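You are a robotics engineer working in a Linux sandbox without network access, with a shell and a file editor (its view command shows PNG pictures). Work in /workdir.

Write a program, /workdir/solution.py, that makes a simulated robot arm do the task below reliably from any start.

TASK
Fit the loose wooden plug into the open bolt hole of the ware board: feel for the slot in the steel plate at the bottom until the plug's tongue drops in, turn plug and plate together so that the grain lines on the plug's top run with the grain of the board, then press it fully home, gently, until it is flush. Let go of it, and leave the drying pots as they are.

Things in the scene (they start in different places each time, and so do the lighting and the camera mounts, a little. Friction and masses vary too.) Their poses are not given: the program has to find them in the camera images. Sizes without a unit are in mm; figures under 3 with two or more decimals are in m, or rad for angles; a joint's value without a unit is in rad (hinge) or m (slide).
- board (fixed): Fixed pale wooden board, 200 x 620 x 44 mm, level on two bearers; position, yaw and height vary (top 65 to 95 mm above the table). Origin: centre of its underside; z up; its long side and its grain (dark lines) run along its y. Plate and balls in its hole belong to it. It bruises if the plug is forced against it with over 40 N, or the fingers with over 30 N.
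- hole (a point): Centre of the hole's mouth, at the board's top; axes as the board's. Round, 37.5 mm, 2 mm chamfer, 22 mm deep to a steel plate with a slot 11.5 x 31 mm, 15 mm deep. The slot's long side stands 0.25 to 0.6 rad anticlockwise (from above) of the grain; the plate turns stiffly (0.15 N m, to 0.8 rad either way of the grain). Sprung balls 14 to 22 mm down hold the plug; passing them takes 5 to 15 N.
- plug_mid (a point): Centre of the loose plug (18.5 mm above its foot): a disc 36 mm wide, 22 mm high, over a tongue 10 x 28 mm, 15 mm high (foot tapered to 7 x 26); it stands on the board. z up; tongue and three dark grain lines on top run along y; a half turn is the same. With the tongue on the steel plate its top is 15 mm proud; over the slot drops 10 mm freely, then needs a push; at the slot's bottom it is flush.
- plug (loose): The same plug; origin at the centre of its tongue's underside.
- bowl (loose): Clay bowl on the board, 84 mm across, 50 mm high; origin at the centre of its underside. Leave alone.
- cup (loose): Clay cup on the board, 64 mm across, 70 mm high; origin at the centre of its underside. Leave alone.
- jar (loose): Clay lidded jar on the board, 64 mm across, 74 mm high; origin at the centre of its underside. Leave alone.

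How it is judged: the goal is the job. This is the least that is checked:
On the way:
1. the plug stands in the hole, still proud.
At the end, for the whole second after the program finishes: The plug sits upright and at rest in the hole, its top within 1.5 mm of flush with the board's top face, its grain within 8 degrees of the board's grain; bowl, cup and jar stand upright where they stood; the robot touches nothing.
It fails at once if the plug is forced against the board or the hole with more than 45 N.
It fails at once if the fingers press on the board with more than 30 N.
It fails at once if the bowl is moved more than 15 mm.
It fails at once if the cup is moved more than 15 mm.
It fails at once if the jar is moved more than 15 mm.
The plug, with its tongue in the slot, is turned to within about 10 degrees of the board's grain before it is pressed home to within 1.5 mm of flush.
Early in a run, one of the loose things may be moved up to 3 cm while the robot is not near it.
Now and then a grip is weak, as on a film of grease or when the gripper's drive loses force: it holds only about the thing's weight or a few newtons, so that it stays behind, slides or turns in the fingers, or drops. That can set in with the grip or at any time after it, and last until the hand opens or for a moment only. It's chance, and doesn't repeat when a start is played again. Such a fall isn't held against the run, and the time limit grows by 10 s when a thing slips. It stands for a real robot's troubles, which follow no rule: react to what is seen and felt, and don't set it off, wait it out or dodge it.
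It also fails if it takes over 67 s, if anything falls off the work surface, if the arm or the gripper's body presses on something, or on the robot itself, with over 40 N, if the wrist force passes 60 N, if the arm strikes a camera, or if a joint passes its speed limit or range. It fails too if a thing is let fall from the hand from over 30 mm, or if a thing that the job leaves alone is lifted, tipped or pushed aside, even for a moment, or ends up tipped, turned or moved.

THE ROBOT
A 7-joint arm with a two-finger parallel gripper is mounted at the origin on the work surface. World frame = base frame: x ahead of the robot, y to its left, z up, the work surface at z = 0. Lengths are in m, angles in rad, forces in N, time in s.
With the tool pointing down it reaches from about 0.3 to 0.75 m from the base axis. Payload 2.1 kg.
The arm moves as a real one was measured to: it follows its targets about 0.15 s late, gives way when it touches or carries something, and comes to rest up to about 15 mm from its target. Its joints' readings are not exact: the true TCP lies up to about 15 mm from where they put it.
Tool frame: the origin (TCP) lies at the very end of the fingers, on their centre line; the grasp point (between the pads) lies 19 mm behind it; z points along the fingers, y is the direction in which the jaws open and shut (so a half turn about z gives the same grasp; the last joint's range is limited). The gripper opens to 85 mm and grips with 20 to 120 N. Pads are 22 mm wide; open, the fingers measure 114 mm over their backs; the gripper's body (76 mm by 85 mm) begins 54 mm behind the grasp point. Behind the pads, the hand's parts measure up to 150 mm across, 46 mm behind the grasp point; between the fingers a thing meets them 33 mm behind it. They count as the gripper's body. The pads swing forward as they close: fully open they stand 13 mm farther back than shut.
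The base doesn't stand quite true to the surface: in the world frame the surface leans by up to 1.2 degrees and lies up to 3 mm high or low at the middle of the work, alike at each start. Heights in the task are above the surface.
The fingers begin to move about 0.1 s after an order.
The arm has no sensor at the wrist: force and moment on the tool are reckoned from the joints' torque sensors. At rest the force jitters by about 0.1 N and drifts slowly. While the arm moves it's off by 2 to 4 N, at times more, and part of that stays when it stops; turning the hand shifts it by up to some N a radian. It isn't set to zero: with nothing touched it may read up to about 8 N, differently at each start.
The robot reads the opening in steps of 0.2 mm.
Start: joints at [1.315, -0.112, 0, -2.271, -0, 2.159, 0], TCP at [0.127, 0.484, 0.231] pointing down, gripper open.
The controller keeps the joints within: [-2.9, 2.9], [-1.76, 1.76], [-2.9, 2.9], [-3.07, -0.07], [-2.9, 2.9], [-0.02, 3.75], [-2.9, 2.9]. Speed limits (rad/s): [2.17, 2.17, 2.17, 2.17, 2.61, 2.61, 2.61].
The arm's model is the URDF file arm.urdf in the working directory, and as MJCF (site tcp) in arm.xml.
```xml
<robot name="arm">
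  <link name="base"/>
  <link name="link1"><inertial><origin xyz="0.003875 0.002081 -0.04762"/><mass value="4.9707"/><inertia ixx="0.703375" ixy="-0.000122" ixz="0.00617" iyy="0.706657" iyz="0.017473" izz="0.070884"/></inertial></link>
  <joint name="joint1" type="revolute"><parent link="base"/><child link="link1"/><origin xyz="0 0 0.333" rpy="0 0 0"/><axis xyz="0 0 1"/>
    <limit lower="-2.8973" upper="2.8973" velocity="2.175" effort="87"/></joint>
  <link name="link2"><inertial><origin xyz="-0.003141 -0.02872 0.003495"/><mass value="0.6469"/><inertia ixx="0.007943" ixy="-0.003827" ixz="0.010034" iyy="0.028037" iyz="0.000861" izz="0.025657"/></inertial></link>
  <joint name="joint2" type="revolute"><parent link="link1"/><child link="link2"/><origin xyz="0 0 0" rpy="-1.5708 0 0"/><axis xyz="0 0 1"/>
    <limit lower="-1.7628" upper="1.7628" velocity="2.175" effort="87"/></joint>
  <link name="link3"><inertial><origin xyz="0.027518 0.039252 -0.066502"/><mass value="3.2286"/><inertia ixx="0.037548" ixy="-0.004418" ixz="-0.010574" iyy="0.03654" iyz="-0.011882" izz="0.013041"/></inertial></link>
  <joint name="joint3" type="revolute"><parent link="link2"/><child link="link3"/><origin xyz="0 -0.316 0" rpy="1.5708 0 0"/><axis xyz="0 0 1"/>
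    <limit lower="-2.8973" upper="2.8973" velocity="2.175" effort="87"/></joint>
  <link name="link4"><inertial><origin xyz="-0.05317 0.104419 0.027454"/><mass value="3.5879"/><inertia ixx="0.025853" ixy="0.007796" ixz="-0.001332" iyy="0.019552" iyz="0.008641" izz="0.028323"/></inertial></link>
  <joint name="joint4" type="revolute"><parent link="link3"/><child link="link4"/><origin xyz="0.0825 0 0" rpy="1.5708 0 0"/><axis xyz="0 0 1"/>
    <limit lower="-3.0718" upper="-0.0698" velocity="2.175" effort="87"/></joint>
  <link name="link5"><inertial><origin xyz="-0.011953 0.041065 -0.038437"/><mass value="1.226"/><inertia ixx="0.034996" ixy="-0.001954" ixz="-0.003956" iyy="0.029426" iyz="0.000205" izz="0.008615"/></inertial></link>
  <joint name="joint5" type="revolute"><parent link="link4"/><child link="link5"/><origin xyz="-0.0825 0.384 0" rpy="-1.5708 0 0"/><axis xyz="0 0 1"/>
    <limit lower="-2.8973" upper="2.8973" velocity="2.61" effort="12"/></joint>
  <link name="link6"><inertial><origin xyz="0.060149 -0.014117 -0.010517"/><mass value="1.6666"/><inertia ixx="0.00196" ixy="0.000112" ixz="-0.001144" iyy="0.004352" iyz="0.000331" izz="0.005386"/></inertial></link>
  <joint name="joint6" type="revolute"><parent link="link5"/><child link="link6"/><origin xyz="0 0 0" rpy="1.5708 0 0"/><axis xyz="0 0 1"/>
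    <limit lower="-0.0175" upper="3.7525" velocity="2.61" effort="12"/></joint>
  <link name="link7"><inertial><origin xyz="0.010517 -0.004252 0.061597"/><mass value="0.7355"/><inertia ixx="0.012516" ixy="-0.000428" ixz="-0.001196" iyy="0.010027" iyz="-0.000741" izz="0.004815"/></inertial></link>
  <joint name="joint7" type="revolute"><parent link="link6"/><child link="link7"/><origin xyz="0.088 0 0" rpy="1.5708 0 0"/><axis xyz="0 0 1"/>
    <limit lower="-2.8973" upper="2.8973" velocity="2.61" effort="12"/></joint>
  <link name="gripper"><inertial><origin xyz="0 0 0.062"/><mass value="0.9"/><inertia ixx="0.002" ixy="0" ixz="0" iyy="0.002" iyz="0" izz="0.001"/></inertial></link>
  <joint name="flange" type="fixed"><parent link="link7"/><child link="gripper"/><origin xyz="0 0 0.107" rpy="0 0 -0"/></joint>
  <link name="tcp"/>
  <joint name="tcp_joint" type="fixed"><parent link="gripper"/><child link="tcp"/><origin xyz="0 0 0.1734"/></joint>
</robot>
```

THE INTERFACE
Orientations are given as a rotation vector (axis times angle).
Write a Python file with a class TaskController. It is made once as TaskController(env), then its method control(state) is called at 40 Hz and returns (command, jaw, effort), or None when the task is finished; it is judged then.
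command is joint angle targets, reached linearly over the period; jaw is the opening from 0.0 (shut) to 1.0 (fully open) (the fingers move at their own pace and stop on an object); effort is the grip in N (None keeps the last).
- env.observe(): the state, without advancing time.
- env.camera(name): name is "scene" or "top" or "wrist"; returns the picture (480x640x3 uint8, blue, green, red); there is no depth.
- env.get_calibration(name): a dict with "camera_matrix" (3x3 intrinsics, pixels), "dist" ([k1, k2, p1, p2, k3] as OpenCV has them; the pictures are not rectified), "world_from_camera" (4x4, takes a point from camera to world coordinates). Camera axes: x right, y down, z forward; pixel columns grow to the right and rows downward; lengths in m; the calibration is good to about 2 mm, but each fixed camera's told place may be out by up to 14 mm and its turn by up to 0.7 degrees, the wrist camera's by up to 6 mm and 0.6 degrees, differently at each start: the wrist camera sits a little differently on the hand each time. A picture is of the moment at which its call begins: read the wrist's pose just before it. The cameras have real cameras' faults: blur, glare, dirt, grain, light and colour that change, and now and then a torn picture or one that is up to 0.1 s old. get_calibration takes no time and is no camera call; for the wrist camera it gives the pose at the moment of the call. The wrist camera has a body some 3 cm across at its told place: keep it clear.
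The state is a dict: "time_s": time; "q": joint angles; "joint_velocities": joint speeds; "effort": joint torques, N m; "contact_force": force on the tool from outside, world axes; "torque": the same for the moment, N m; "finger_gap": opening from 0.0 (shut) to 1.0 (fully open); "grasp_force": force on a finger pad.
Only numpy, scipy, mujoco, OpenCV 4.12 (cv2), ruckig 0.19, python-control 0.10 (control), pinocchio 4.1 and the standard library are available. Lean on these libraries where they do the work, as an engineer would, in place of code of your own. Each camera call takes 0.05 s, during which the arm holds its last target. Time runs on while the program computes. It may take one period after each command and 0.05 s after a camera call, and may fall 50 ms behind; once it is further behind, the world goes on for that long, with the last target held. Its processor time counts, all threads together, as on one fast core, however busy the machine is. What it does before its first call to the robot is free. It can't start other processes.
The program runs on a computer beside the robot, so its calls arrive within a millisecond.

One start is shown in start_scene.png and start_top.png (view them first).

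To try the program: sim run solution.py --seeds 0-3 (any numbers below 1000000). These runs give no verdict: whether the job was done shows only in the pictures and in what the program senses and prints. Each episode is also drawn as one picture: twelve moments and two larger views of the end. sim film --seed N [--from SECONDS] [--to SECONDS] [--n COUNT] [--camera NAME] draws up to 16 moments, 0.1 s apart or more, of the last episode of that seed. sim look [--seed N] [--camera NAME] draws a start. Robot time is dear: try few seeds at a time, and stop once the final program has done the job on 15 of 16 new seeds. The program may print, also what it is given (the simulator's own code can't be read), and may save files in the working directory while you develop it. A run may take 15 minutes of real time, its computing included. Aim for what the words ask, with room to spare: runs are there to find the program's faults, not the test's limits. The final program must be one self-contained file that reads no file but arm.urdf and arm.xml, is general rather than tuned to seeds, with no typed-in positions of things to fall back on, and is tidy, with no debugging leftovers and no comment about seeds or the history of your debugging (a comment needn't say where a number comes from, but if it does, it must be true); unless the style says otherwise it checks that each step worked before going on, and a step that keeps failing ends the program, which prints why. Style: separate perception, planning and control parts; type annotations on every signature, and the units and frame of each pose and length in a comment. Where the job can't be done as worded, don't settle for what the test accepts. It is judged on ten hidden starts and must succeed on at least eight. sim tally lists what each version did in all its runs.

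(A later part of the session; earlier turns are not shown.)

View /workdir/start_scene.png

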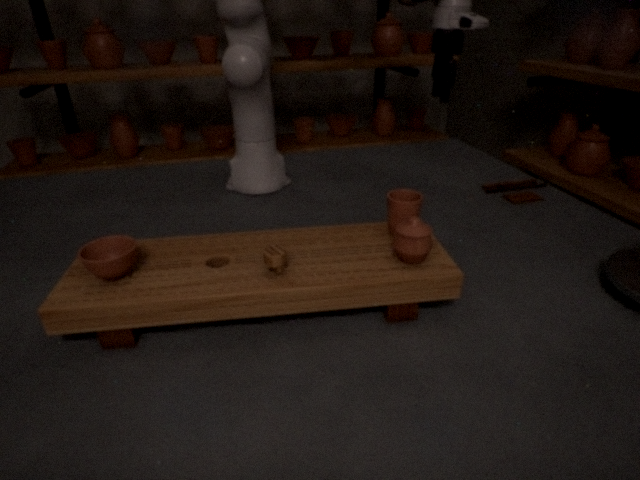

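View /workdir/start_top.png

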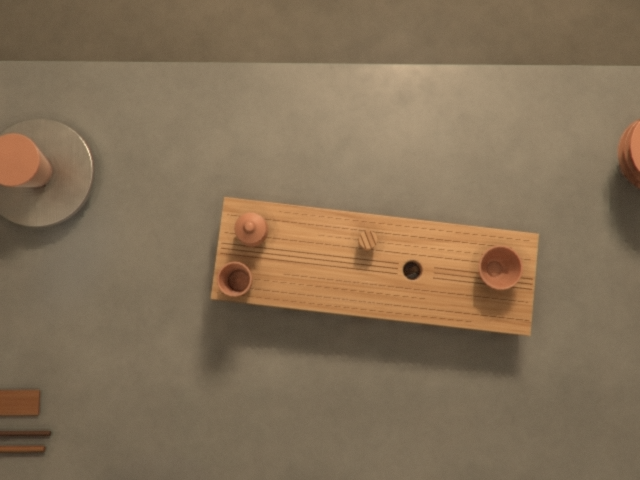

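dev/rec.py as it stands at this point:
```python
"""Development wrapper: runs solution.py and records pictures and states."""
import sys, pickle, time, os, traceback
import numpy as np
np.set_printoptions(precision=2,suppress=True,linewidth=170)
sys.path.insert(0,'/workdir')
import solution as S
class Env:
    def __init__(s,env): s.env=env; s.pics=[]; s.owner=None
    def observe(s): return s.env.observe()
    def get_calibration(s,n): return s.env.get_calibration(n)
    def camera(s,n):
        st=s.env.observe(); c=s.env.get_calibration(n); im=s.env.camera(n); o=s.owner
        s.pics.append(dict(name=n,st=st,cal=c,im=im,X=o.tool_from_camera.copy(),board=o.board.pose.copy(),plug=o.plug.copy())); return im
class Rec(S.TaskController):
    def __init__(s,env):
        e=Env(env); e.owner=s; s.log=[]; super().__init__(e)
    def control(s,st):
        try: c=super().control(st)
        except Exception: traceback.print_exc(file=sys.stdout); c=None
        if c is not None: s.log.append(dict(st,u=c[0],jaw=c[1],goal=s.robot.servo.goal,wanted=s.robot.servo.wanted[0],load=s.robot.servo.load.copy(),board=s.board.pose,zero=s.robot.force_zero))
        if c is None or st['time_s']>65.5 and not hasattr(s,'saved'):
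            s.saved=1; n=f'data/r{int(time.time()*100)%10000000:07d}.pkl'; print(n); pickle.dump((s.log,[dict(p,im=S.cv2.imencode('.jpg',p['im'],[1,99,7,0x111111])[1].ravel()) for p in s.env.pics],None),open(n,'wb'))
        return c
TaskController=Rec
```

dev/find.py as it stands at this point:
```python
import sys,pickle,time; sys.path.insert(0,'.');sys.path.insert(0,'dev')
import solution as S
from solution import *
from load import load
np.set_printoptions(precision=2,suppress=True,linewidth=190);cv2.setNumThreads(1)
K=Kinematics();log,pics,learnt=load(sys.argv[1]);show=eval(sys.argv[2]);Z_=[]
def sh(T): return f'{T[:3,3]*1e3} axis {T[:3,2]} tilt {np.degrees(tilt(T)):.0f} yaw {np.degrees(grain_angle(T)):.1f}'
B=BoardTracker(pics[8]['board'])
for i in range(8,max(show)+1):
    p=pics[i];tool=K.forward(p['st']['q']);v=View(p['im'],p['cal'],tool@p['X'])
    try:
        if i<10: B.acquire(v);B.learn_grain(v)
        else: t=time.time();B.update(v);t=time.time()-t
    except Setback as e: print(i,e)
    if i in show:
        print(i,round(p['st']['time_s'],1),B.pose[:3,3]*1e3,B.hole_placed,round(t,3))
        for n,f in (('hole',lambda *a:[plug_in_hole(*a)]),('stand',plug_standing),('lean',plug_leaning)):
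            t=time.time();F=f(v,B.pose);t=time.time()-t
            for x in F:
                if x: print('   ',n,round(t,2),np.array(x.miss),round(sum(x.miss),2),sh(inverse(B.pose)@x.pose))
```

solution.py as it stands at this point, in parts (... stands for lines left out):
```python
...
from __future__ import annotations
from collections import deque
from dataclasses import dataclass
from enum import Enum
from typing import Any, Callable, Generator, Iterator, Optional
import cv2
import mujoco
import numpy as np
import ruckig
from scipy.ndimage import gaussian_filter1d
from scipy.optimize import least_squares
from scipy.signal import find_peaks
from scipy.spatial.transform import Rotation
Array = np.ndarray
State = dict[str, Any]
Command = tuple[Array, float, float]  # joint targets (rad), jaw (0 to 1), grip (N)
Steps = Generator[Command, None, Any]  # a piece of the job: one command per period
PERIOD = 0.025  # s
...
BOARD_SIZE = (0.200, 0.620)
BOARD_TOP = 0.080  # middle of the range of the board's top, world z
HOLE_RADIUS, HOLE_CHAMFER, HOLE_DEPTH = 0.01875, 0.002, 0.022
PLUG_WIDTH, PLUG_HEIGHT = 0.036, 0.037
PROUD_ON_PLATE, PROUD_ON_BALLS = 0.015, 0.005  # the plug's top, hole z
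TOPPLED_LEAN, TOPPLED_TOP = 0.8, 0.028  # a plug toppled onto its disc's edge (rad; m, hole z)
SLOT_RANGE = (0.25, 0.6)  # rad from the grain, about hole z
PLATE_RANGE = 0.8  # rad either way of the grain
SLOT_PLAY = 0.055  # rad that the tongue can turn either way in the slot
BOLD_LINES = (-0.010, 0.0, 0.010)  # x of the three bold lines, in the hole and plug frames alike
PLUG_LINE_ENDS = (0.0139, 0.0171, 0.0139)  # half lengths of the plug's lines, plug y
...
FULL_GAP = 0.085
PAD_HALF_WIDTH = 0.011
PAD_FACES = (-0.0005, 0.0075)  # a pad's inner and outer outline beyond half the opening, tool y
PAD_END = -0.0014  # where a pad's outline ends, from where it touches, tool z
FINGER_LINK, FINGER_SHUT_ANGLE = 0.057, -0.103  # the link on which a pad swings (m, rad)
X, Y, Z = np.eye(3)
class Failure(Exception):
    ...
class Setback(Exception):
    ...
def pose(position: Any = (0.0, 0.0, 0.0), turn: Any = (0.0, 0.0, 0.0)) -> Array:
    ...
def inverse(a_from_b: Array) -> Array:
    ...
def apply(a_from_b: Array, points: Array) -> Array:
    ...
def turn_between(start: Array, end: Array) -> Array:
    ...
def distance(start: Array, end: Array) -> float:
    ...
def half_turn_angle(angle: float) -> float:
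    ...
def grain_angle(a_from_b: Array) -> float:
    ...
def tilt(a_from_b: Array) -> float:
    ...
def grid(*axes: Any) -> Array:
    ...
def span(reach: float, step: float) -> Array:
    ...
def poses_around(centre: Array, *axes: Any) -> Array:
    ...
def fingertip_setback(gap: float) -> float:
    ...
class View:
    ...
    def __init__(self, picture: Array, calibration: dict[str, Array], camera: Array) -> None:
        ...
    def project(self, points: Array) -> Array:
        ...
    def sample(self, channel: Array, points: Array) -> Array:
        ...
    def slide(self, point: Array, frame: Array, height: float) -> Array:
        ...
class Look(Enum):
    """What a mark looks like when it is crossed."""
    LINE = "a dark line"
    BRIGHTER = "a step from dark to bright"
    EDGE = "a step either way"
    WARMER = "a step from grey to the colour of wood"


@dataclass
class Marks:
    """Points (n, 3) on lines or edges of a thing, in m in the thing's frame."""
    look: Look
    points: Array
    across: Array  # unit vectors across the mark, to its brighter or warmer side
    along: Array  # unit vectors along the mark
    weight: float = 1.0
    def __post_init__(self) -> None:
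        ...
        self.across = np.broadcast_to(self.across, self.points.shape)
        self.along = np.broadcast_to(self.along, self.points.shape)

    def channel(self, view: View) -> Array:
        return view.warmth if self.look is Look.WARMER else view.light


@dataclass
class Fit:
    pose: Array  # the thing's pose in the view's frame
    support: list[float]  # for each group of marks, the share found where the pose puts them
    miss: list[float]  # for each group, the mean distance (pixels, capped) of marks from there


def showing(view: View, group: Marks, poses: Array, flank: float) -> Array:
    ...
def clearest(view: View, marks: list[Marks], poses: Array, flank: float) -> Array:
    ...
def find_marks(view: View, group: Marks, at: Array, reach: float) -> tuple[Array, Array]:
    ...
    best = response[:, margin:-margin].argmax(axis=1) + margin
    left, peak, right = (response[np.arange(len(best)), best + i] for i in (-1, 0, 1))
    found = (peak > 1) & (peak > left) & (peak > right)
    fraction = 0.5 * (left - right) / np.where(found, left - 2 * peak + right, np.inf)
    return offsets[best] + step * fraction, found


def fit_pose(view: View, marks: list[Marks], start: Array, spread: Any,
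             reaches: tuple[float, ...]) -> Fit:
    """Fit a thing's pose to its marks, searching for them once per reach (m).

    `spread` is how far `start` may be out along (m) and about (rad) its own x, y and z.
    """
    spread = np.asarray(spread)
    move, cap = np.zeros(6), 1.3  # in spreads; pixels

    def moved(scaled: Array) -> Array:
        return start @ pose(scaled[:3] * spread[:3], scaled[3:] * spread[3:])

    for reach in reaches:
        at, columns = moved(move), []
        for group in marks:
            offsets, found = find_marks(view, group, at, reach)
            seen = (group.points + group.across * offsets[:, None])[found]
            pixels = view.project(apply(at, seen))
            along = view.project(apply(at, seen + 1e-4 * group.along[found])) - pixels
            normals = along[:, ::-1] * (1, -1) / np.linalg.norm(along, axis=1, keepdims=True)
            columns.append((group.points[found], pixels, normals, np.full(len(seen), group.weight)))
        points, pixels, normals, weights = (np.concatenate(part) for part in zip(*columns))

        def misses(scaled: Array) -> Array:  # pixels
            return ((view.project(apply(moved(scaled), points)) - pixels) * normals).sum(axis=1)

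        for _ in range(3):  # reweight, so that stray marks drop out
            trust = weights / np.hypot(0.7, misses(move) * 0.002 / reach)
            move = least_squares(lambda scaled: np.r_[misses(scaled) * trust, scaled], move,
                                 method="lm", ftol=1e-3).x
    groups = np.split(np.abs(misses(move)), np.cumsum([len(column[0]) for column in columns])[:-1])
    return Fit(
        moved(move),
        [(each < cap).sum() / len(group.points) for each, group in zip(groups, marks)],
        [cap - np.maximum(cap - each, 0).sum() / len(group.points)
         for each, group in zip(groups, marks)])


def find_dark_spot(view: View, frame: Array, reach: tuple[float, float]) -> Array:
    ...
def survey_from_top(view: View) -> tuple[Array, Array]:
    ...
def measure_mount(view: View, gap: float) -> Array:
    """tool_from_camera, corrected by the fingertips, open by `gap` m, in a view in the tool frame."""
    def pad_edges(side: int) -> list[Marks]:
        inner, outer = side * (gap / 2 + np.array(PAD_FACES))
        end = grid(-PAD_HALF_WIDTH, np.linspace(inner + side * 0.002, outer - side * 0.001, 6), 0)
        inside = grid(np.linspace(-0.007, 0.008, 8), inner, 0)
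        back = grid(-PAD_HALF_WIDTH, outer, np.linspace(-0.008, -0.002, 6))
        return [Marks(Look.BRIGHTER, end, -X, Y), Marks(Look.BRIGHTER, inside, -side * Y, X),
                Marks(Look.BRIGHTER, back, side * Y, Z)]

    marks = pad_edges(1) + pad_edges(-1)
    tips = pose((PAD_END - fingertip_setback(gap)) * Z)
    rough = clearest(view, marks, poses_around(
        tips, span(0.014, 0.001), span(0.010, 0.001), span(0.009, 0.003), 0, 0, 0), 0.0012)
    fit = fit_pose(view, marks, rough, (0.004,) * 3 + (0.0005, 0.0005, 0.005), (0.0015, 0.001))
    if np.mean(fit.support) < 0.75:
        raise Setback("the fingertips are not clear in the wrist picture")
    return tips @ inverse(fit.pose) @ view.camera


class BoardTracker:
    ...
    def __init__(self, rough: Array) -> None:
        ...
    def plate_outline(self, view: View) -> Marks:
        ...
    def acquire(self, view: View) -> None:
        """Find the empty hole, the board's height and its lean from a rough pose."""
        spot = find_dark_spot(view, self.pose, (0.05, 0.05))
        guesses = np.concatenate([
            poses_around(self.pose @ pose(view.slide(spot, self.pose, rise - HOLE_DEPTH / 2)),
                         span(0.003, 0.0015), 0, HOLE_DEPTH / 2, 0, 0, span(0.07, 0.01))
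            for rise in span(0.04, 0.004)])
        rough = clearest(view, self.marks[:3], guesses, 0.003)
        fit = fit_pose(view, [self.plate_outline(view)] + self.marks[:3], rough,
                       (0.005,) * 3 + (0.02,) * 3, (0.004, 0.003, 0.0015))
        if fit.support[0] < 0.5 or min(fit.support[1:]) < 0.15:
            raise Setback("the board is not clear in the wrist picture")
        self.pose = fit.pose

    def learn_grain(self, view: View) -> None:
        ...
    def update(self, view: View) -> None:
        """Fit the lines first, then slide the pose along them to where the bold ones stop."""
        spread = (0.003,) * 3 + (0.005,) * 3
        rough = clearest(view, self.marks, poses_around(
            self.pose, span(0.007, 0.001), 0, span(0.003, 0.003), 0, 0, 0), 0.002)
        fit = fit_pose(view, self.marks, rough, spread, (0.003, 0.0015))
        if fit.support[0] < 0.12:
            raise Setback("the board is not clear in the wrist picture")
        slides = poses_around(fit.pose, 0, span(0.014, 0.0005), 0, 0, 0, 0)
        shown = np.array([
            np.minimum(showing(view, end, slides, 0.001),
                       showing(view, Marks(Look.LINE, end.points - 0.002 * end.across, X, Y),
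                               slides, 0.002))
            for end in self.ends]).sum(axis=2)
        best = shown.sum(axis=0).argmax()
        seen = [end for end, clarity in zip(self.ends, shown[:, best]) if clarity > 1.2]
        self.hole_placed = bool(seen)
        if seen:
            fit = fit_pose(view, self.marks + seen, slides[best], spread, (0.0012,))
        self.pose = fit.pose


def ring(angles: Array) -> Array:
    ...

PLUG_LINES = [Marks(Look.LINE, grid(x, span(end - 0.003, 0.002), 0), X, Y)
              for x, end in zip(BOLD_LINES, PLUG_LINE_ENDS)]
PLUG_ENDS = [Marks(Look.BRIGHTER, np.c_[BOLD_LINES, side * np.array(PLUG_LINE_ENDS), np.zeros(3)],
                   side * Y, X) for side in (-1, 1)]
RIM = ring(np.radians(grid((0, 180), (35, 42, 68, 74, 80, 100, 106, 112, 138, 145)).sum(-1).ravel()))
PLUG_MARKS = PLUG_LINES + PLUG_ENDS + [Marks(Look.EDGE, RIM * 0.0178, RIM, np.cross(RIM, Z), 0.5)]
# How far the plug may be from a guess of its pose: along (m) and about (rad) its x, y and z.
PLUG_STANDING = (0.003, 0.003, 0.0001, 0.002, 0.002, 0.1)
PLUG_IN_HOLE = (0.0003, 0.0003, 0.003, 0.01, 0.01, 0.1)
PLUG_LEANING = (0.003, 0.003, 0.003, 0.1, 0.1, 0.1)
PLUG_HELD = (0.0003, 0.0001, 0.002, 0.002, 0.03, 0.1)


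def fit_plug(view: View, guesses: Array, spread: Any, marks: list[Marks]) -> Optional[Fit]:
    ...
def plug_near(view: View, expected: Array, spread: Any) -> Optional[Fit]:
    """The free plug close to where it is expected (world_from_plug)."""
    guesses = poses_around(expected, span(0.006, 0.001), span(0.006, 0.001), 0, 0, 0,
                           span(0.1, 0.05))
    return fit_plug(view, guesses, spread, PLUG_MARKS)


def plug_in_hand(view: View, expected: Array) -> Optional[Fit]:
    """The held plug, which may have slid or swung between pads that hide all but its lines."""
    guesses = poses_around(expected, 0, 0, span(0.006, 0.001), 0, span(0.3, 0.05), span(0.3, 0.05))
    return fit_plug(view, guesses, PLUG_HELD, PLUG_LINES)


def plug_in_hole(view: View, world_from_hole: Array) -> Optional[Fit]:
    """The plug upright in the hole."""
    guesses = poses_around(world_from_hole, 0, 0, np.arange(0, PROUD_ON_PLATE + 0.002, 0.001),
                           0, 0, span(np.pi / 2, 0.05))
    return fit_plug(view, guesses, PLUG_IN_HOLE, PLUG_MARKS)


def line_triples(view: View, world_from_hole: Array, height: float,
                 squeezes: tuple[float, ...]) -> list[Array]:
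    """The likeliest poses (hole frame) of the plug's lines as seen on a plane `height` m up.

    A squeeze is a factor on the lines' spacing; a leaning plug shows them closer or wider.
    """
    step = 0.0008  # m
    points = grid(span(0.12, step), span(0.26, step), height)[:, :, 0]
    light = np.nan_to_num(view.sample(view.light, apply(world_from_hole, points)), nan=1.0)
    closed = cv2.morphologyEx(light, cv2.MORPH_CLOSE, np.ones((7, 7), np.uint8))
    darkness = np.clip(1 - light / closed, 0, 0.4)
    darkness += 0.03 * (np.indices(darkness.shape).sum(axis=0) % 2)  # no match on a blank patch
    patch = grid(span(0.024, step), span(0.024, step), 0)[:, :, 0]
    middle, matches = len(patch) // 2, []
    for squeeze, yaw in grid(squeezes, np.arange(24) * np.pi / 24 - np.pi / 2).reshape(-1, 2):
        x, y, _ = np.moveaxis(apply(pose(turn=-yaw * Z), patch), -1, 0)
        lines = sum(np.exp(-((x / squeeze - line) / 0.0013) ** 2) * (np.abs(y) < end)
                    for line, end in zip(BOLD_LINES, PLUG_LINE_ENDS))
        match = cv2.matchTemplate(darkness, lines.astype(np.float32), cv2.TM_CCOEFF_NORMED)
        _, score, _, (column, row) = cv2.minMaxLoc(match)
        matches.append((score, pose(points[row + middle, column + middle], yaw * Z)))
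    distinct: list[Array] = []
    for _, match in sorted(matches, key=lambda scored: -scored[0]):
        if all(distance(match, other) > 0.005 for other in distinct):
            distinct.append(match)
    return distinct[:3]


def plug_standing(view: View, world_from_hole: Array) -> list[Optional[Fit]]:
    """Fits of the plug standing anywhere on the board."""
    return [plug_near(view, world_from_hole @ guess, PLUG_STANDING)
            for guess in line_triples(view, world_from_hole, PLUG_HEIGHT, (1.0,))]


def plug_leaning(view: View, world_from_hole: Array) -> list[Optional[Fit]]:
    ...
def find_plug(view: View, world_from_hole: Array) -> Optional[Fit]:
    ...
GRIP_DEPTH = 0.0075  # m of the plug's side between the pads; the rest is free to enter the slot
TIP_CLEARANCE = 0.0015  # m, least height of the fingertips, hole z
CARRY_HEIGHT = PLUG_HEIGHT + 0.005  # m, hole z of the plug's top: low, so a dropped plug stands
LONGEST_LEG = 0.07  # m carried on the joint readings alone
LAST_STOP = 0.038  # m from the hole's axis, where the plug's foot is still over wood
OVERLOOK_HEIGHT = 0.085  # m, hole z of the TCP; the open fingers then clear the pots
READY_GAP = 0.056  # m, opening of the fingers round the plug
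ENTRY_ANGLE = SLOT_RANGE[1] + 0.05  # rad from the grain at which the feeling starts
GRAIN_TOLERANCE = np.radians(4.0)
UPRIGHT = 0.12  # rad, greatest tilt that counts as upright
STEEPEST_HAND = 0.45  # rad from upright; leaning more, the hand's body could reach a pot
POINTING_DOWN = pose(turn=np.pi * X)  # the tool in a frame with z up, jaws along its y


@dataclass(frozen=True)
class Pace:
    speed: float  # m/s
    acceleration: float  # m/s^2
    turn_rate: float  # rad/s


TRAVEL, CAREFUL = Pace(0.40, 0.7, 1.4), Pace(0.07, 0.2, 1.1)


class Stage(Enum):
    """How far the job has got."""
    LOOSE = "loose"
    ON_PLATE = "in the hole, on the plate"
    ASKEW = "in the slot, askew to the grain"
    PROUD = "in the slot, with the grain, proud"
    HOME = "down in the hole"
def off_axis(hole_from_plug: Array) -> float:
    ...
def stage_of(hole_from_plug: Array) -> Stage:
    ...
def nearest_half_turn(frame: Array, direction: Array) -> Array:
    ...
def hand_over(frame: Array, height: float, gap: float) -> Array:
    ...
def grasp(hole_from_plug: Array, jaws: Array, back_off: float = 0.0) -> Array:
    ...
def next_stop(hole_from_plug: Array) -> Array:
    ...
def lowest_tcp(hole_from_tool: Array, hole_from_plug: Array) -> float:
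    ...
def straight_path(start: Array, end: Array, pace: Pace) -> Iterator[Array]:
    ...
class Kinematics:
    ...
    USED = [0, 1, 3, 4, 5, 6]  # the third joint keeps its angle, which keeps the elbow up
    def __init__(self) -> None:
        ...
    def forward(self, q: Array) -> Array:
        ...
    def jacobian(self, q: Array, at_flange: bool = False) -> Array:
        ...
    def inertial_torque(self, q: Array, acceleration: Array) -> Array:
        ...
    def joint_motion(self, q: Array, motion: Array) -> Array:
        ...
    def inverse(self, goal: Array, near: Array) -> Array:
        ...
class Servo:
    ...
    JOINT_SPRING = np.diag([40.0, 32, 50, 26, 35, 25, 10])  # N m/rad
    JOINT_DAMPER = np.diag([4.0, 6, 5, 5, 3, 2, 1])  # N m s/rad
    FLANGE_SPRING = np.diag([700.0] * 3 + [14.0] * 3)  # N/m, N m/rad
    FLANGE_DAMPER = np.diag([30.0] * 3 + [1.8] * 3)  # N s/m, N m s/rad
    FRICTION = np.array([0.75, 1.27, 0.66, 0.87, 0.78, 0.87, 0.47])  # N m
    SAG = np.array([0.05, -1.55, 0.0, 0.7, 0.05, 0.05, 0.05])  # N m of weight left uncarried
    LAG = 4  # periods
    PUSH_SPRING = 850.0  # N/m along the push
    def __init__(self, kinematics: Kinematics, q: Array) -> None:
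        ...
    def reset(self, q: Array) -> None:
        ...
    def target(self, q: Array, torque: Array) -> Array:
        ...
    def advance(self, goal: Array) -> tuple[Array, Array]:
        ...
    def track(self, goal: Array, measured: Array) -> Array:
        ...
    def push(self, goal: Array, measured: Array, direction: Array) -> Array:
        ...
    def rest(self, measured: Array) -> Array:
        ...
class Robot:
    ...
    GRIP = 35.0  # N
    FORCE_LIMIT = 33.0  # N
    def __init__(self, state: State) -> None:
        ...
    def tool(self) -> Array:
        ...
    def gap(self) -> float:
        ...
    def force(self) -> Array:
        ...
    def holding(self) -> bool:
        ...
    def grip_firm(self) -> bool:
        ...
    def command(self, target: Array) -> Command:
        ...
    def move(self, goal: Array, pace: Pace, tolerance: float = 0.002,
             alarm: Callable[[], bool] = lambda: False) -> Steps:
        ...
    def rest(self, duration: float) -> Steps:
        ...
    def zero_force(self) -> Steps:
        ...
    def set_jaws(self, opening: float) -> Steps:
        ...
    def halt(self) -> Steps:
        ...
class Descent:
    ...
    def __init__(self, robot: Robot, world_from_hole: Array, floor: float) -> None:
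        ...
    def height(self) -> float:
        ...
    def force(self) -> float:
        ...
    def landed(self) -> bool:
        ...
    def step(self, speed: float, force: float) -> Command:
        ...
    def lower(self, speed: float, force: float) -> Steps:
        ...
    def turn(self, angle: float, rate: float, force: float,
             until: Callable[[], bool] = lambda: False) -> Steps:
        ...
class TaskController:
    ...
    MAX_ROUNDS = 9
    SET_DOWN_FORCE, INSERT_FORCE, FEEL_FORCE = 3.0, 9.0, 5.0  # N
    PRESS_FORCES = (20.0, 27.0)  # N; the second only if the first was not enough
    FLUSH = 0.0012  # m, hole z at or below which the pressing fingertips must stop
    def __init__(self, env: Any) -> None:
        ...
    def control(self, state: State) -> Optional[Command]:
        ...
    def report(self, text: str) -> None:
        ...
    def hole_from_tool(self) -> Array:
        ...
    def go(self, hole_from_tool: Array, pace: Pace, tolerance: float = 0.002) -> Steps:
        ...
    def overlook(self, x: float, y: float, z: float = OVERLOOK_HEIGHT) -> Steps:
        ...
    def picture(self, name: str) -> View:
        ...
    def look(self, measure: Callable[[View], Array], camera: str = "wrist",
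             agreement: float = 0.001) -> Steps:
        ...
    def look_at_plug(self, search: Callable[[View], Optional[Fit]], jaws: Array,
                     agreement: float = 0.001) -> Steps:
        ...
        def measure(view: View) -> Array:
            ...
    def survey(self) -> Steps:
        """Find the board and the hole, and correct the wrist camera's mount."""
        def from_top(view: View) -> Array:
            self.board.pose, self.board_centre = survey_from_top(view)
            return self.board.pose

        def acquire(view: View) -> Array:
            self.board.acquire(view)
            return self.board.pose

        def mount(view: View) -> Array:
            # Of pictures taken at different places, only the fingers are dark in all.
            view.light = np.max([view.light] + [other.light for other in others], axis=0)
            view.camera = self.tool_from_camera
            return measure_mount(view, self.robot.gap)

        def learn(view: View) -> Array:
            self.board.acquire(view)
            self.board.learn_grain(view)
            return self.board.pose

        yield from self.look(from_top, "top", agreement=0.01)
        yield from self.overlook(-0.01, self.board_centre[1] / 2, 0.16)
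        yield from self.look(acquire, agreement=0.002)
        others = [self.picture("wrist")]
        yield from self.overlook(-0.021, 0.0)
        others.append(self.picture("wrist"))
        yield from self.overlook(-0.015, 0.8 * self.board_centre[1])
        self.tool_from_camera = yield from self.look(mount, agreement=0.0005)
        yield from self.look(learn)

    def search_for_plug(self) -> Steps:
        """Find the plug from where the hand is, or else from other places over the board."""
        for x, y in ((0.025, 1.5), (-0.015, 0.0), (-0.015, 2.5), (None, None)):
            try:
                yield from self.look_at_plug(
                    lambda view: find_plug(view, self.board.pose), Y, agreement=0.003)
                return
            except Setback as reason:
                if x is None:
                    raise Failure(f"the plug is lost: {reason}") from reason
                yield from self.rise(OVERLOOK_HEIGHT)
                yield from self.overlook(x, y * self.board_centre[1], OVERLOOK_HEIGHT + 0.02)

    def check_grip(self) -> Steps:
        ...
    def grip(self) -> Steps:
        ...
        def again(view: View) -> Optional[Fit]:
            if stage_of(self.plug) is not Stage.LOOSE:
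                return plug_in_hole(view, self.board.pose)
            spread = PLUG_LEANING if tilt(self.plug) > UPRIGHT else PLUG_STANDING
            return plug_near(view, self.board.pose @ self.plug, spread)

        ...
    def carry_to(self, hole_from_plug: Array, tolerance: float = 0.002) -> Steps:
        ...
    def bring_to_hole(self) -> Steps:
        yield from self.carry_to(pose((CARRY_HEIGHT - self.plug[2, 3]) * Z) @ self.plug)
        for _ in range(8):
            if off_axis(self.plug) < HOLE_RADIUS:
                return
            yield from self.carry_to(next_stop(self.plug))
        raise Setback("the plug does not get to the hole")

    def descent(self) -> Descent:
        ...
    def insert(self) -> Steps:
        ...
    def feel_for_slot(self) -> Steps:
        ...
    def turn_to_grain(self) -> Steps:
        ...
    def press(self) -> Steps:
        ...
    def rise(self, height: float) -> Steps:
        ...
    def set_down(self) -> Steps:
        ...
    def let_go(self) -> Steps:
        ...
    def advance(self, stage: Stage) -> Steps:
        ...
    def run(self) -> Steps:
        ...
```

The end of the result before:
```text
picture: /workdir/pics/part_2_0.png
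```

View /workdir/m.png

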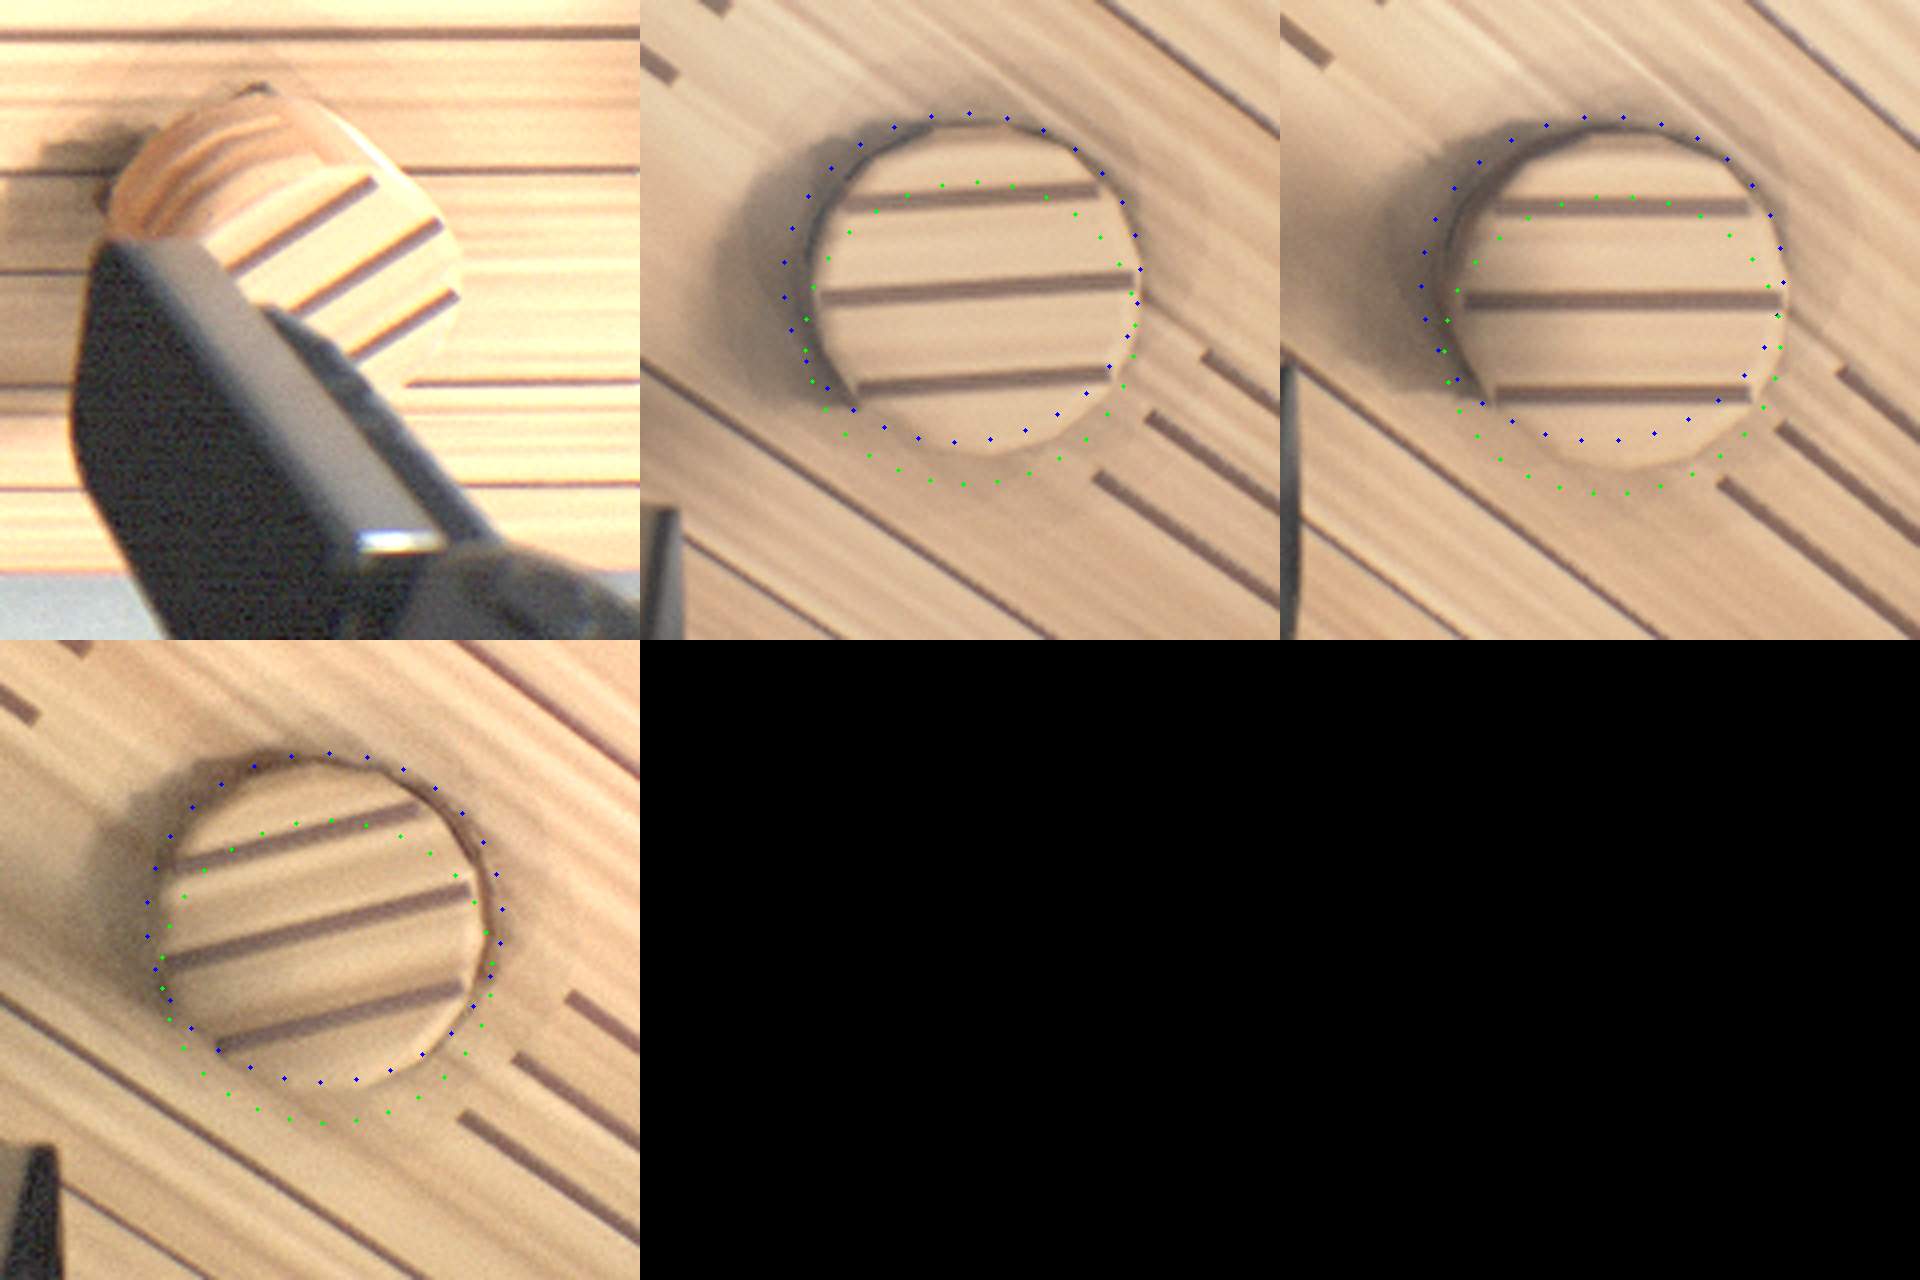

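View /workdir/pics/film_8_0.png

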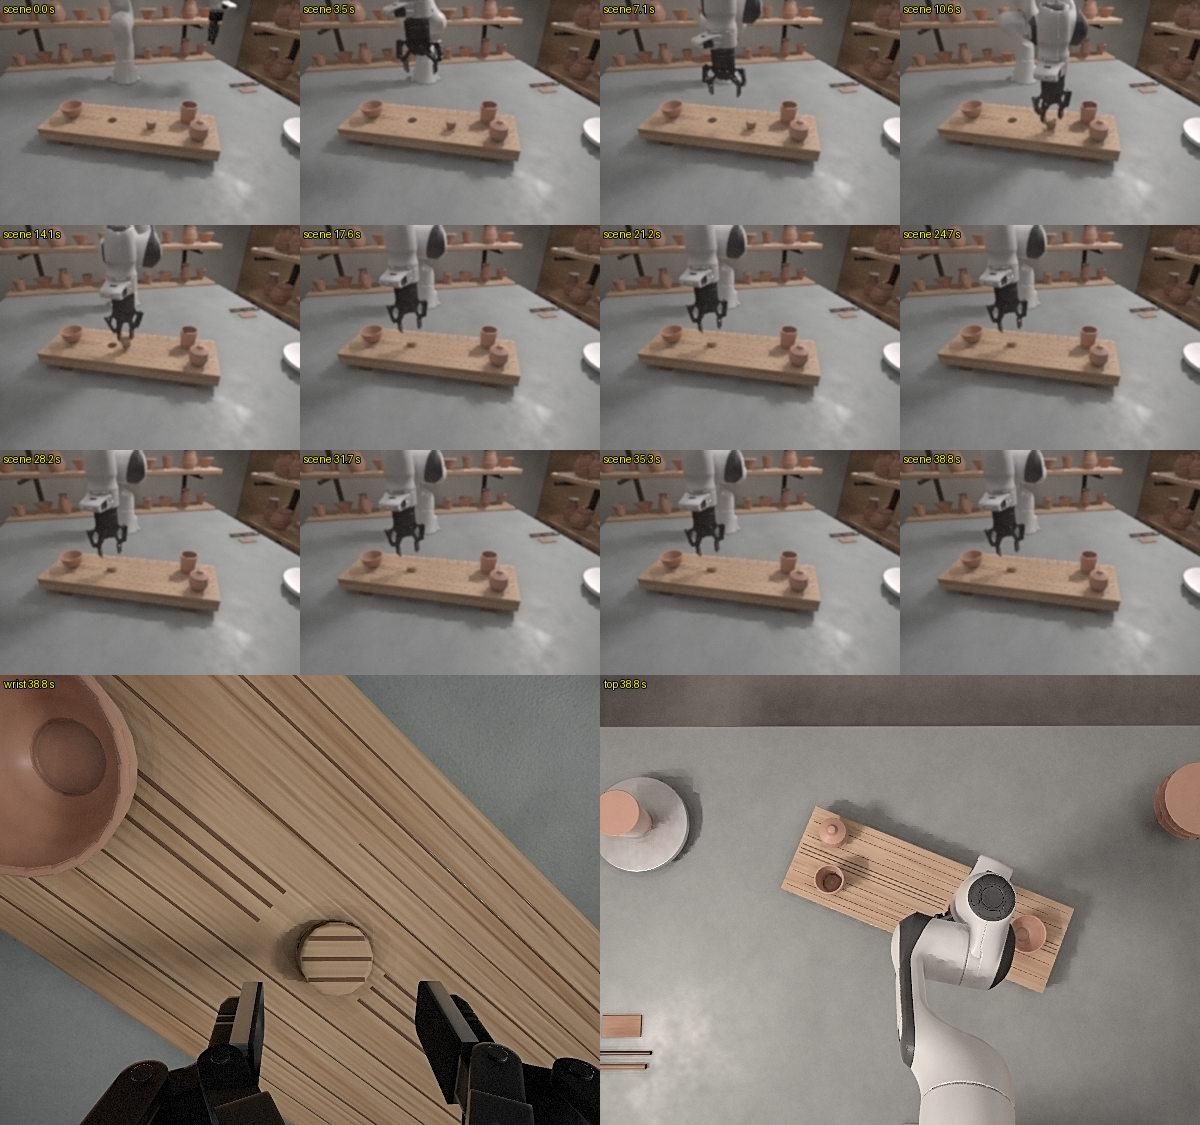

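```bash
cd /workdir; python - <<'E'
s=open('solution.py').read()
def rep(a,b):
    global s
    assert s.count(a)==1,a
    s=s.replace(a,b)
def block(a,b,new):
    global s
    i=s.index(a);j=s.index(b,i) if b else len(s);s=s[:i]+new+s[j:]
rep('''def fit_pose(view: View, marks: list[Marks], start: Array, spread: Any,
             reaches: tuple[float, ...]) -> Fit:
    """Fit a thing's pose to its marks, searching for them once per reach (m).

    `spread` is how far `start` may be out along (m) and about (rad) its own x, y and z.
    """
    spread = np.asarray(spread)
''','''def fit_pose(view: View, marks: list[Marks], start: Array, spread: Spread,
             reaches: tuple[float, ...]) -> Fit:
    """Fit a thing's pose to its marks, searching for them once per reach (m)."""
    at_pivot, from_pivot = start @ pose(spread.pivot * Z), pose(-spread.pivot * Z)
''')
rep("return start @ pose(scaled[:3] * spread[:3], scaled[3:] * spread[3:])","return at_pivot @ pose(scaled[:3] * spread.shift, scaled[3:] * spread.turn) @ from_pivot")
rep('''@dataclass
class Fit:''','''@dataclass(frozen=True)
class Spread:
    """How far a thing may be from a guess of its pose, in the thing's own frame."""
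    shift: tuple[float, float, float]  # m
    turn: tuple[float, float, float]  # rad
    pivot: float = 0.0  # m, z of the point about which it turns


@dataclass
class Fit:''')
rep("fit = fit_pose(view, marks, rough, (0.004,) * 3 + (0.0005, 0.0005, 0.005), (0.0015, 0.001))","fit = fit_pose(view, marks, rough, Spread((0.004,) * 3, (0.0005, 0.0005, 0.005)),\n                   (0.0015, 0.001))")
rep("(0.005,) * 3 + (0.02,) * 3, (0.004","Spread((0.005,) * 3, (0.02,) * 3), (0.004")
rep("spread = (0.003,) * 3 + (0.005,) * 3","spread = Spread((0.003,) * 3, (0.005,) * 3)")
block('# How far the plug may be from','def plug_in_hand','''PLUG_STANDING = Spread((0.003, 0.003, 0.0001), (0.002, 0.002, 0.1))
PLUG_TOPPLED = Spread((0.003, 0.003, 0.001), (0.02, 0.02, 0.1))
PLUG_IN_HOLE = Spread((0.0003, 0.0003, 0.003), (0.01, 0.01, 0.1))
PLUG_ASLANT = Spread((0.0003, 0.0003, 0.0003), (0.1, 0.1, 0.1), -0.018)  # about the hole's neck
PLUG_HELD = Spread((0.0003, 0.0001, 0.002), (0.002, 0.03, 0.1), -0.003)


def fit_plug(view: View, guesses: Array, spread: Spread,
             marks: list[Marks] = PLUG_MARKS) -> Optional[Fit]:
    """The plug fitted from the best of some guesses (n, 4, 4), or None if its top is not there."""
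    fit = fit_pose(view, marks, clearest(view, marks, guesses, 0.002), spread, (0.002, 0.001))
    return fit if max(fit.miss[:len(PLUG_LINES)]) < 0.45 else None


def plug_near(view: View, world_from_hole: Array, hole_from_plug: Array) -> Optional[Fit]:
    """The plug on the board, standing or toppled, within some mm of where it is expected."""
    shifts = poses_around(np.eye(4), span(0.005, 0.001), span(0.005, 0.001), 0, 0, 0, span(0.1, 0.05))
    place = pose(hole_from_plug[:3, 3])
    return fit_plug(view, world_from_hole @ place @ shifts @ inverse(place) @ hole_from_plug,
                    PLUG_STANDING if tilt(hole_from_plug) < TOPPLED_LEAN / 2 else PLUG_TOPPLED)


''')
block('def plug_in_hole','def line_triples','''def plug_in_hole(view: View, world_from_hole: Array) -> Optional[Fit]:
    """The plug upright in the hole, at any depth."""
    guesses = poses_around(world_from_hole, 0, 0, np.arange(0, PROUD_ON_PLATE + 0.002, 0.001),
                           0, 0, span(np.pi / 2, 0.05))
    return fit_plug(view, guesses, PLUG_IN_HOLE)


def plug_aslant(view: View, world_from_hole: Array) -> Optional[Fit]:
    """The plug with its tongue on the plate and its disc leaning on the hole's rim."""
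    neck = world_from_hole @ pose((PROUD_ON_PLATE + PLUG_ASLANT.pivot) * Z)
    leans = poses_around(neck, 0, 0, 0, span(0.48, 0.06), span(0.48, 0.06), 0)
    turns = poses_around(pose(-PLUG_ASLANT.pivot * Z), 0, 0, 0, 0, 0, span(np.pi / 2, 0.08))
    return fit_plug(view, (leans[:, None] @ turns).reshape(-1, 4, 4), PLUG_ASLANT)


''')
block('def plug_standing','# -----','''def best_of(fits: list[Optional[Fit]]) -> Optional[Fit]:
    return min(filter(None, fits), key=lambda fit: sum(fit.miss), default=None)


def plug_standing(view: View, world_from_hole: Array) -> Optional[Fit]:
    """The plug standing anywhere on the board."""
    return best_of([plug_near(view, world_from_hole, triple)
                    for triple in line_triples(view, world_from_hole, PLUG_HEIGHT, (1.0,))])


def plug_toppled(view: View, world_from_hole: Array) -> Optional[Fit]:
    """The plug fallen sideways onto its disc's edge, anywhere on the board."""
    triples = line_triples(view, world_from_hole, TOPPLED_TOP, (0.45, 0.55, 0.67, 0.82, 1.0, 1.2))
    return best_of([plug_near(view, world_from_hole, triple @ pose(turn=side * TOPPLED_LEAN * Y))
                    for triple in triples for side in (-1, 1)])


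def find_plug(view: View, world_from_hole: Array) -> Optional[Fit]:
    """The plug, wherever and however it rests; the slower searches only if they are needed."""
    fits = []
    for search in (plug_in_hole, plug_standing, plug_aslant, plug_toppled):
        fits.append(search(view, world_from_hole))
        if fits[-1] is not None and max(fits[-1].miss[:len(PLUG_LINES)]) < 0.2:
            break
    return best_of(fits)


''')
rep('''            spread = PLUG_LEANING if tilt(self.plug) > UPRIGHT else PLUG_STANDING
            return plug_near(view, self.board.pose @ self.plug, spread)
''','''            if off_axis(self.plug) < HOLE_RADIUS:
                return plug_aslant(view, self.board.pose)
            return plug_near(view, self.board.pose, self.plug)
''')
rep('''        yield from self.overlook(-0.015, 0.8 * self.board_centre[1])
''','''        yield from self.overlook(-0.015, self.board_centre[1] / 2)
''')
rep('''        yield from self.look(learn)
''','''        yield from self.look(learn)
        yield from self.overlook(0.03, 1.2 * self.board_centre[1])
''')
rep("((0.025, 1.5), (-0.015, 0.0), (-0.015, 2.5), (None, None))","((0.02, 0.5), (-0.02, 1.5), (0.06, 2.0), (None, None))")
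open('solution.py','w').write(s)
s=open('dev/find.py').read()
s=s.replace("(('hole',lambda *a:[plug_in_hole(*a)]),('stand',plug_standing),('lean',plug_leaning))","(('hole',plug_in_hole),('stand',plug_standing),('aslant',plug_aslant),('topple',plug_toppled))").replace("F=f(v,B.pose)","F=[f(v,B.pose)]").replace("x.pose))","x.pose),(find_marks(v,PLUG_MARKS[-1],x.pose,.0012)[0]*1e3).round(1) if len(sys.argv)>3 else '')")
open('dev/find.py','w').write(s)
E
export OMP_NUM_THREADS=1; python dev/find.py data/r2471390.pkl 10,12,14,23,50 1; python dev/find.py data/r2472150.pkl 10,12,14,35 1
```

```text
10 6.6 [ 557.64 -109.56   73.42] True 0.062
12 8.8 [ 559.09 -108.84   71.92] True 0.066
    stand 0.19 [0.03 0.04 0.1  0.79 0.79 0.82] 2.57 [ 27.93 153.56  37.01] axis [-0. -0.  1.] tilt 0 yaw 39.5 [-0.1  0.2  0.1  0.1 -0.2  0.2  0.5 -0.4  0.2  0.5  0.4  0.1 -0.6 -0.8 -1.1  0.2  0.3  0.1  1.1  1.2]
14 10.1 [ 558.59 -108.42   71.63] True 0.064
    stand 0.19 [0.03 0.08 0.11 0.96 0.91 0.62] 2.71 [ 27.94 153.62  37.  ] axis [-0. -0.  1.] tilt 0 yaw 39.6 [-0.1 -0.   0.1  0.2 -0.1  0.1 -0.   0.  -1.2  0.6  0.5  0.3 -0.3 -0.6 -1.   0.1  0.2 -0.1 -0.  -0.1]
23 17.7 [ 556.6  -110.19   71.46] True 0.053
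    aslant 0.17 [0.03 0.06 0.08 1.19 0.66 0.46] 2.48 [-4.75 -2.67 14.14] axis [-0.27 -0.15  0.95] tilt 18 yaw 39.5 [ 0.   0.1 -0.  -0.1 -0.1 -0.2 -0.3 -0.2 -0.3 -0.1 -0.  -0.2 -0.3 -0.2 -0.3 -0.2 -0.1 -0.3 -1.  -1.2]
    topple 0.66 [0.1  0.41 0.22 1.01 0.63 0.92] 3.28 [-7.75 -8.65 27.83] axis [-0.55 -0.47  0.69] tilt 46 yaw 40.8 [-0.3 -0.2 -0.  -0.1  0.1  0.4  0.5  0.6  1.2  0.9 -1.2 -1.2 -1.2 -1.2 -0.4 -0.6 -1.  -1.3 -1.1  1.2]
50 30.6 [ 556.31 -109.89   71.61] True 0.062
    aslant 0.19 [0.11 0.04 0.09 0.84 0.79 0.57] 2.45 [-4.82 -2.73 14.13] axis [-0.27 -0.15  0.95] tilt 18 yaw 39.6 [-0.1 -0.  -0.  -0.1 -0.4 -0.2 -0.4 -0.3 -0.2 -0.1  0.1 -0.1 -1.2 -0.3 -0.3  0.5  0.1 -0.1  0.2 -1.2]
    topple 0.71 [0.28 0.17 0.2  1.3  1.3  1.3 ] 4.56 [-69.99 -84.78  27.01] axis [-0.73  0.    0.68] tilt 47 yaw -0.1 [ 0.6 -0.2 -1.2  0.2  0.6  0.  -0.2  1.2  1.2  0.4  1.2 -1.2 -1.2 -1.2 -0.4  0.  -0.8 -1.2 -0.2  0.2]
10 6.4 [600.85   0.26  77.42] True 0.054
    stand 0.18 [0.06 0.05 0.04 0.18 0.17 0.91] 1.41 [-17.2  118.77  37.  ] axis [0. 0. 1.] tilt 0 yaw -15.6 [-0.9  1.2  1.   0.1 -0.1 -0.1 -0.4  0.  -1.2 -0.2  1.   0.9 -0.   0.  -0.  -0.8 -0.9 -1.2 -0.4 -1.2]
12 8.2 [600.42   3.62  78.59] True 0.054
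    stand 0.18 [0.09 0.07 0.05 1.15 0.6  0.88] 2.84 [-17.53 118.65  37.  ] axis [ 0. -0.  1.] tilt 0 yaw -15.8 [-0.1  0.   0.2  0.3  0.2 -0.2 -0.6  0.  -1.2 -1.2  0.7  0.4  0.7  0.4 -0.3 -0.5 -0.7 -0.8 -0.6 -0.7]
14 9.5 [600.05   4.1   78.17] True 0.063
    stand 0.19 [0.1  0.09 0.07 0.89 0.43 1.06] 2.64 [-17.39 119.    37.  ] axis [ 0. -0.  1.] tilt 0 yaw -15.7 [ 1.2  0.3 -0.1  0.3 -1.2  0.  -0.6 -0.4 -0.3 -0.4  1.   0.7  1.2  0.5  0.3 -0.4 -0.4 -0.3 -0.5 -0.8]
35 25.9 [600.22  -0.75  75.67] True 0.064
    aslant 0.19 [0.21 0.06 0.1  0.64 0.17 0.83] 2.02 [-3.34 -4.39 14.06] axis [-0.18 -0.25  0.95] tilt 18 yaw 52.4 [ 0.1  0.1  0.3  0.5  0.3  0.3  0.1  0.2 -0.1 -0.1 -1.2 -0.9 -1.3 -1.2 -1.2 -0.8 -1.2  1.2  0.1  1.1]
    topple 0.7 [0.14 0.31 0.21 0.76 1.11 0.87] 3.39 [-9.58 -7.1  28.1 ] axis [-0.44 -0.57  0.7 ] tilt 46 yaw 52.0 [-1.2 -1.2 -0.9  0.1 -1.2 -1.2 -1.2  0.1 -0.1 -0.1  0.3  0.3  0.2 -1.  -0.9 -0.4 -1.   1.2 -0.   0.8]
```

```bash
cd /workdir; python - <<'E'
s=open('solution.py').read()
a="    return fit if max(fit.miss[:len(PLUG_LINES)]) < 0.45 else None"
assert a in s
s=s.replace(a,"    return fit if max(fit.miss[:len(PLUG_LINES)]) < 0.45 and sum(fit.miss) < 4.0 else None")
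open('solution.py','w').write(s)
E
sim run dev/rec.py --seeds 0-1
```

```text
seed 0: ran (63.07 s, 9.59 s of it while the program computed)
  peaks (forces smoothed over 0.04 s; joint_speed as a share of its limit): {'wrist_N': 6.3, 'joint_speed': 0.46}
  printed:
      7.6 s  the plug is loose, 39.5 degrees from the grain [ 27.86 153.27  37.  ] 0
     12.1 s     held [-0.5   0.03 -8.84] [ 0.   -0.4  -0.06] at [ 27.27 153.36  42.51] 39.6 grip 19 True
     13.9 s     held [-0.48  0.03 -8.99] [ 0.   -0.58 -0.11] at [ 27.35 152.4   41.85] -9.9 grip 19 True
     15.7 s     held [-0.54  0.02 -9.07] [-0.   -0.66 -0.16] at [17.7  95.47 42.74] -9.9 grip 19 True
     17.5 s     held [-0.53  0.02 -9.06] [-0.   -0.61 -0.15] at [ 7.75 38.03 42.64] -9.9 grip 19 True
     19.0 s     held [-0.59  0.04 -9.15] [-0.   -0.61 -0.12] at [ 0.45  0.57 42.46] -10.0 grip 19 True
     20.7 s     held [-0.62  0.04 -9.06] [-0.   -0.19 -0.08] at [-0.32  0.77 42.38] 37.1 grip 19 True
     23.2 s     held [ -0.65   0.04 -13.85] [-0.    0.39 -0.16] at [-0.15  0.48 15.84] 37.2 grip 19 True
     23.2 s  the plug has slid 4.8 mm in the fingers
     23.2 s  the plug is in the hole, 15.8 mm proud
     23.2 s  setback: this grip leaves the tongue no room to drop
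     25.2 s  the plug is in the hole, on the plate, 36.9 degrees from the grain [-0.32  0.26 14.96] 0
     29.5 s     held [ -0.32   0.01 -11.21] [ 0.14  9.28 -7.72] at [ 0.07 -0.51 11.55] 32.2 grip 26 True
     29.5 s  the plug has slid 3.6 mm in the fingers
     29.5 s  the tongue dropped in, 32 degrees from the grain
     34.3 s  the plug is in the hole, on the plate, 2.8 degrees from the grain [-2.87 -1.34 14.47] 9
     36.9 s  setback: the plug is not where it was looked for
     38.8 s  the plug is in the hole, on the plate, 2.6 degrees from the grain [-2.84 -1.34 14.49] 9
     40.3 s  setback: the plug is not where it was looked for
     42.8 s  the plug is in the hole, on the plate, 2.7 degrees from the grain [-2.84 -1.35 14.49] 9
     44.9 s  setback: the plug is not where it was looked for
     47.4 s  the plug is in the hole, on the plate, 2.6 degrees from the grain [-2.85 -1.36 14.49] 9
     48.9 s  setback: the plug is not where it was looked for
     51.4 s  the plug is in the hole, on the plate, 2.6 degrees from the grain [-2.84 -1.34 14.48] 9
     53.4 s  setback: the plug is not where it was looked for
     55.4 s  the plug is in the hole, on the plate, 2.6 degrees from the grain [-2.85 -1.32 14.5 ] 9
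     56.9 s  setback: the plug is not where it was looked for
     58.8 s  the plug is in the hole, on the plate, 2.6 degrees from the grain [-2.85 -1.33 14.5 ] 9
     60.3 s  setback: the plug is not where it was looked for
     61.6 s  giving up: the steps keep failing
    data/r2527907.pkl
seed 1: ran (41.71 s, 2.63 s of it while the program computed)
  peaks (forces smoothed over 0.04 s; joint_speed as a share of its limit): {'wrist_N': 22.7, 'joint_speed': 0.42}
  printed:
      7.4 s  the plug is loose, 15.7 degrees from the grain [-17.21 118.9   37.  ] 0
     11.6 s     held [-0.82  0.01 -8.21] [-0.01 -0.59 -0.05] at [-17.93 119.17  42.65] -15.7 grip 35 True
     13.0 s     held [-0.8   0.02 -8.11] [-0.01 -0.83 -0.06] at [-17.96 119.7   41.8 ] 8.5 grip 35 True
     14.5 s     held [-0.58 -0.06 -7.76] [-0.01 -0.32 -0.02] at [-10.84  79.91  42.74] 8.5 grip 35 True
     16.1 s     held [-0.36 -0.05 -7.44] [-0.    0.07  0.06] at [-4.2  38.65 42.48] 8.4 grip 35 True
     17.6 s     held [-0.26 -0.02 -7.23] [-0.01 -0.27 -0.02] at [ 0.87  0.8  42.51] 8.4 grip 35 True
     19.1 s     held [-0.27 -0.02 -7.29] [-0.01 -0.1   0.09] at [-0.43  0.78 42.11] 37.0 grip 35 True
     25.8 s     held [-0.36 -0.06 -7.61] [-0.   -1.65  0.2 ] at [-0.32  0.3  13.29] 36.9 grip 35 True
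     25.8 s  the plug is in the hole, 13.3 mm proud
     27.6 s     held [-0.4  -0.06 -7.57] [-0.   -1.08  0.03] at [-0.1   0.03  7.39] 31.1 grip 36 True
     27.6 s  the tongue dropped in, 31 degrees from the grain
     32.4 s  the plug is in the slot, with the grain, proud, 0.8 degrees from the grain [-0.11  0.07  4.52] 0
     37.5 s  pressed with 23 N to -1.1 mm
     39.3 s  the plug is down in the hole, 0.0 degrees from the grain [ 0.05 -0.08 -0.16] 0
     40.3 s  done
    data/r2522043.pkl
seed 0 drawn, picture: /workdir/pics/film_10_0.png
seed 1 drawn, picture: /workdir/pics/film_10_1.png
2 run
```

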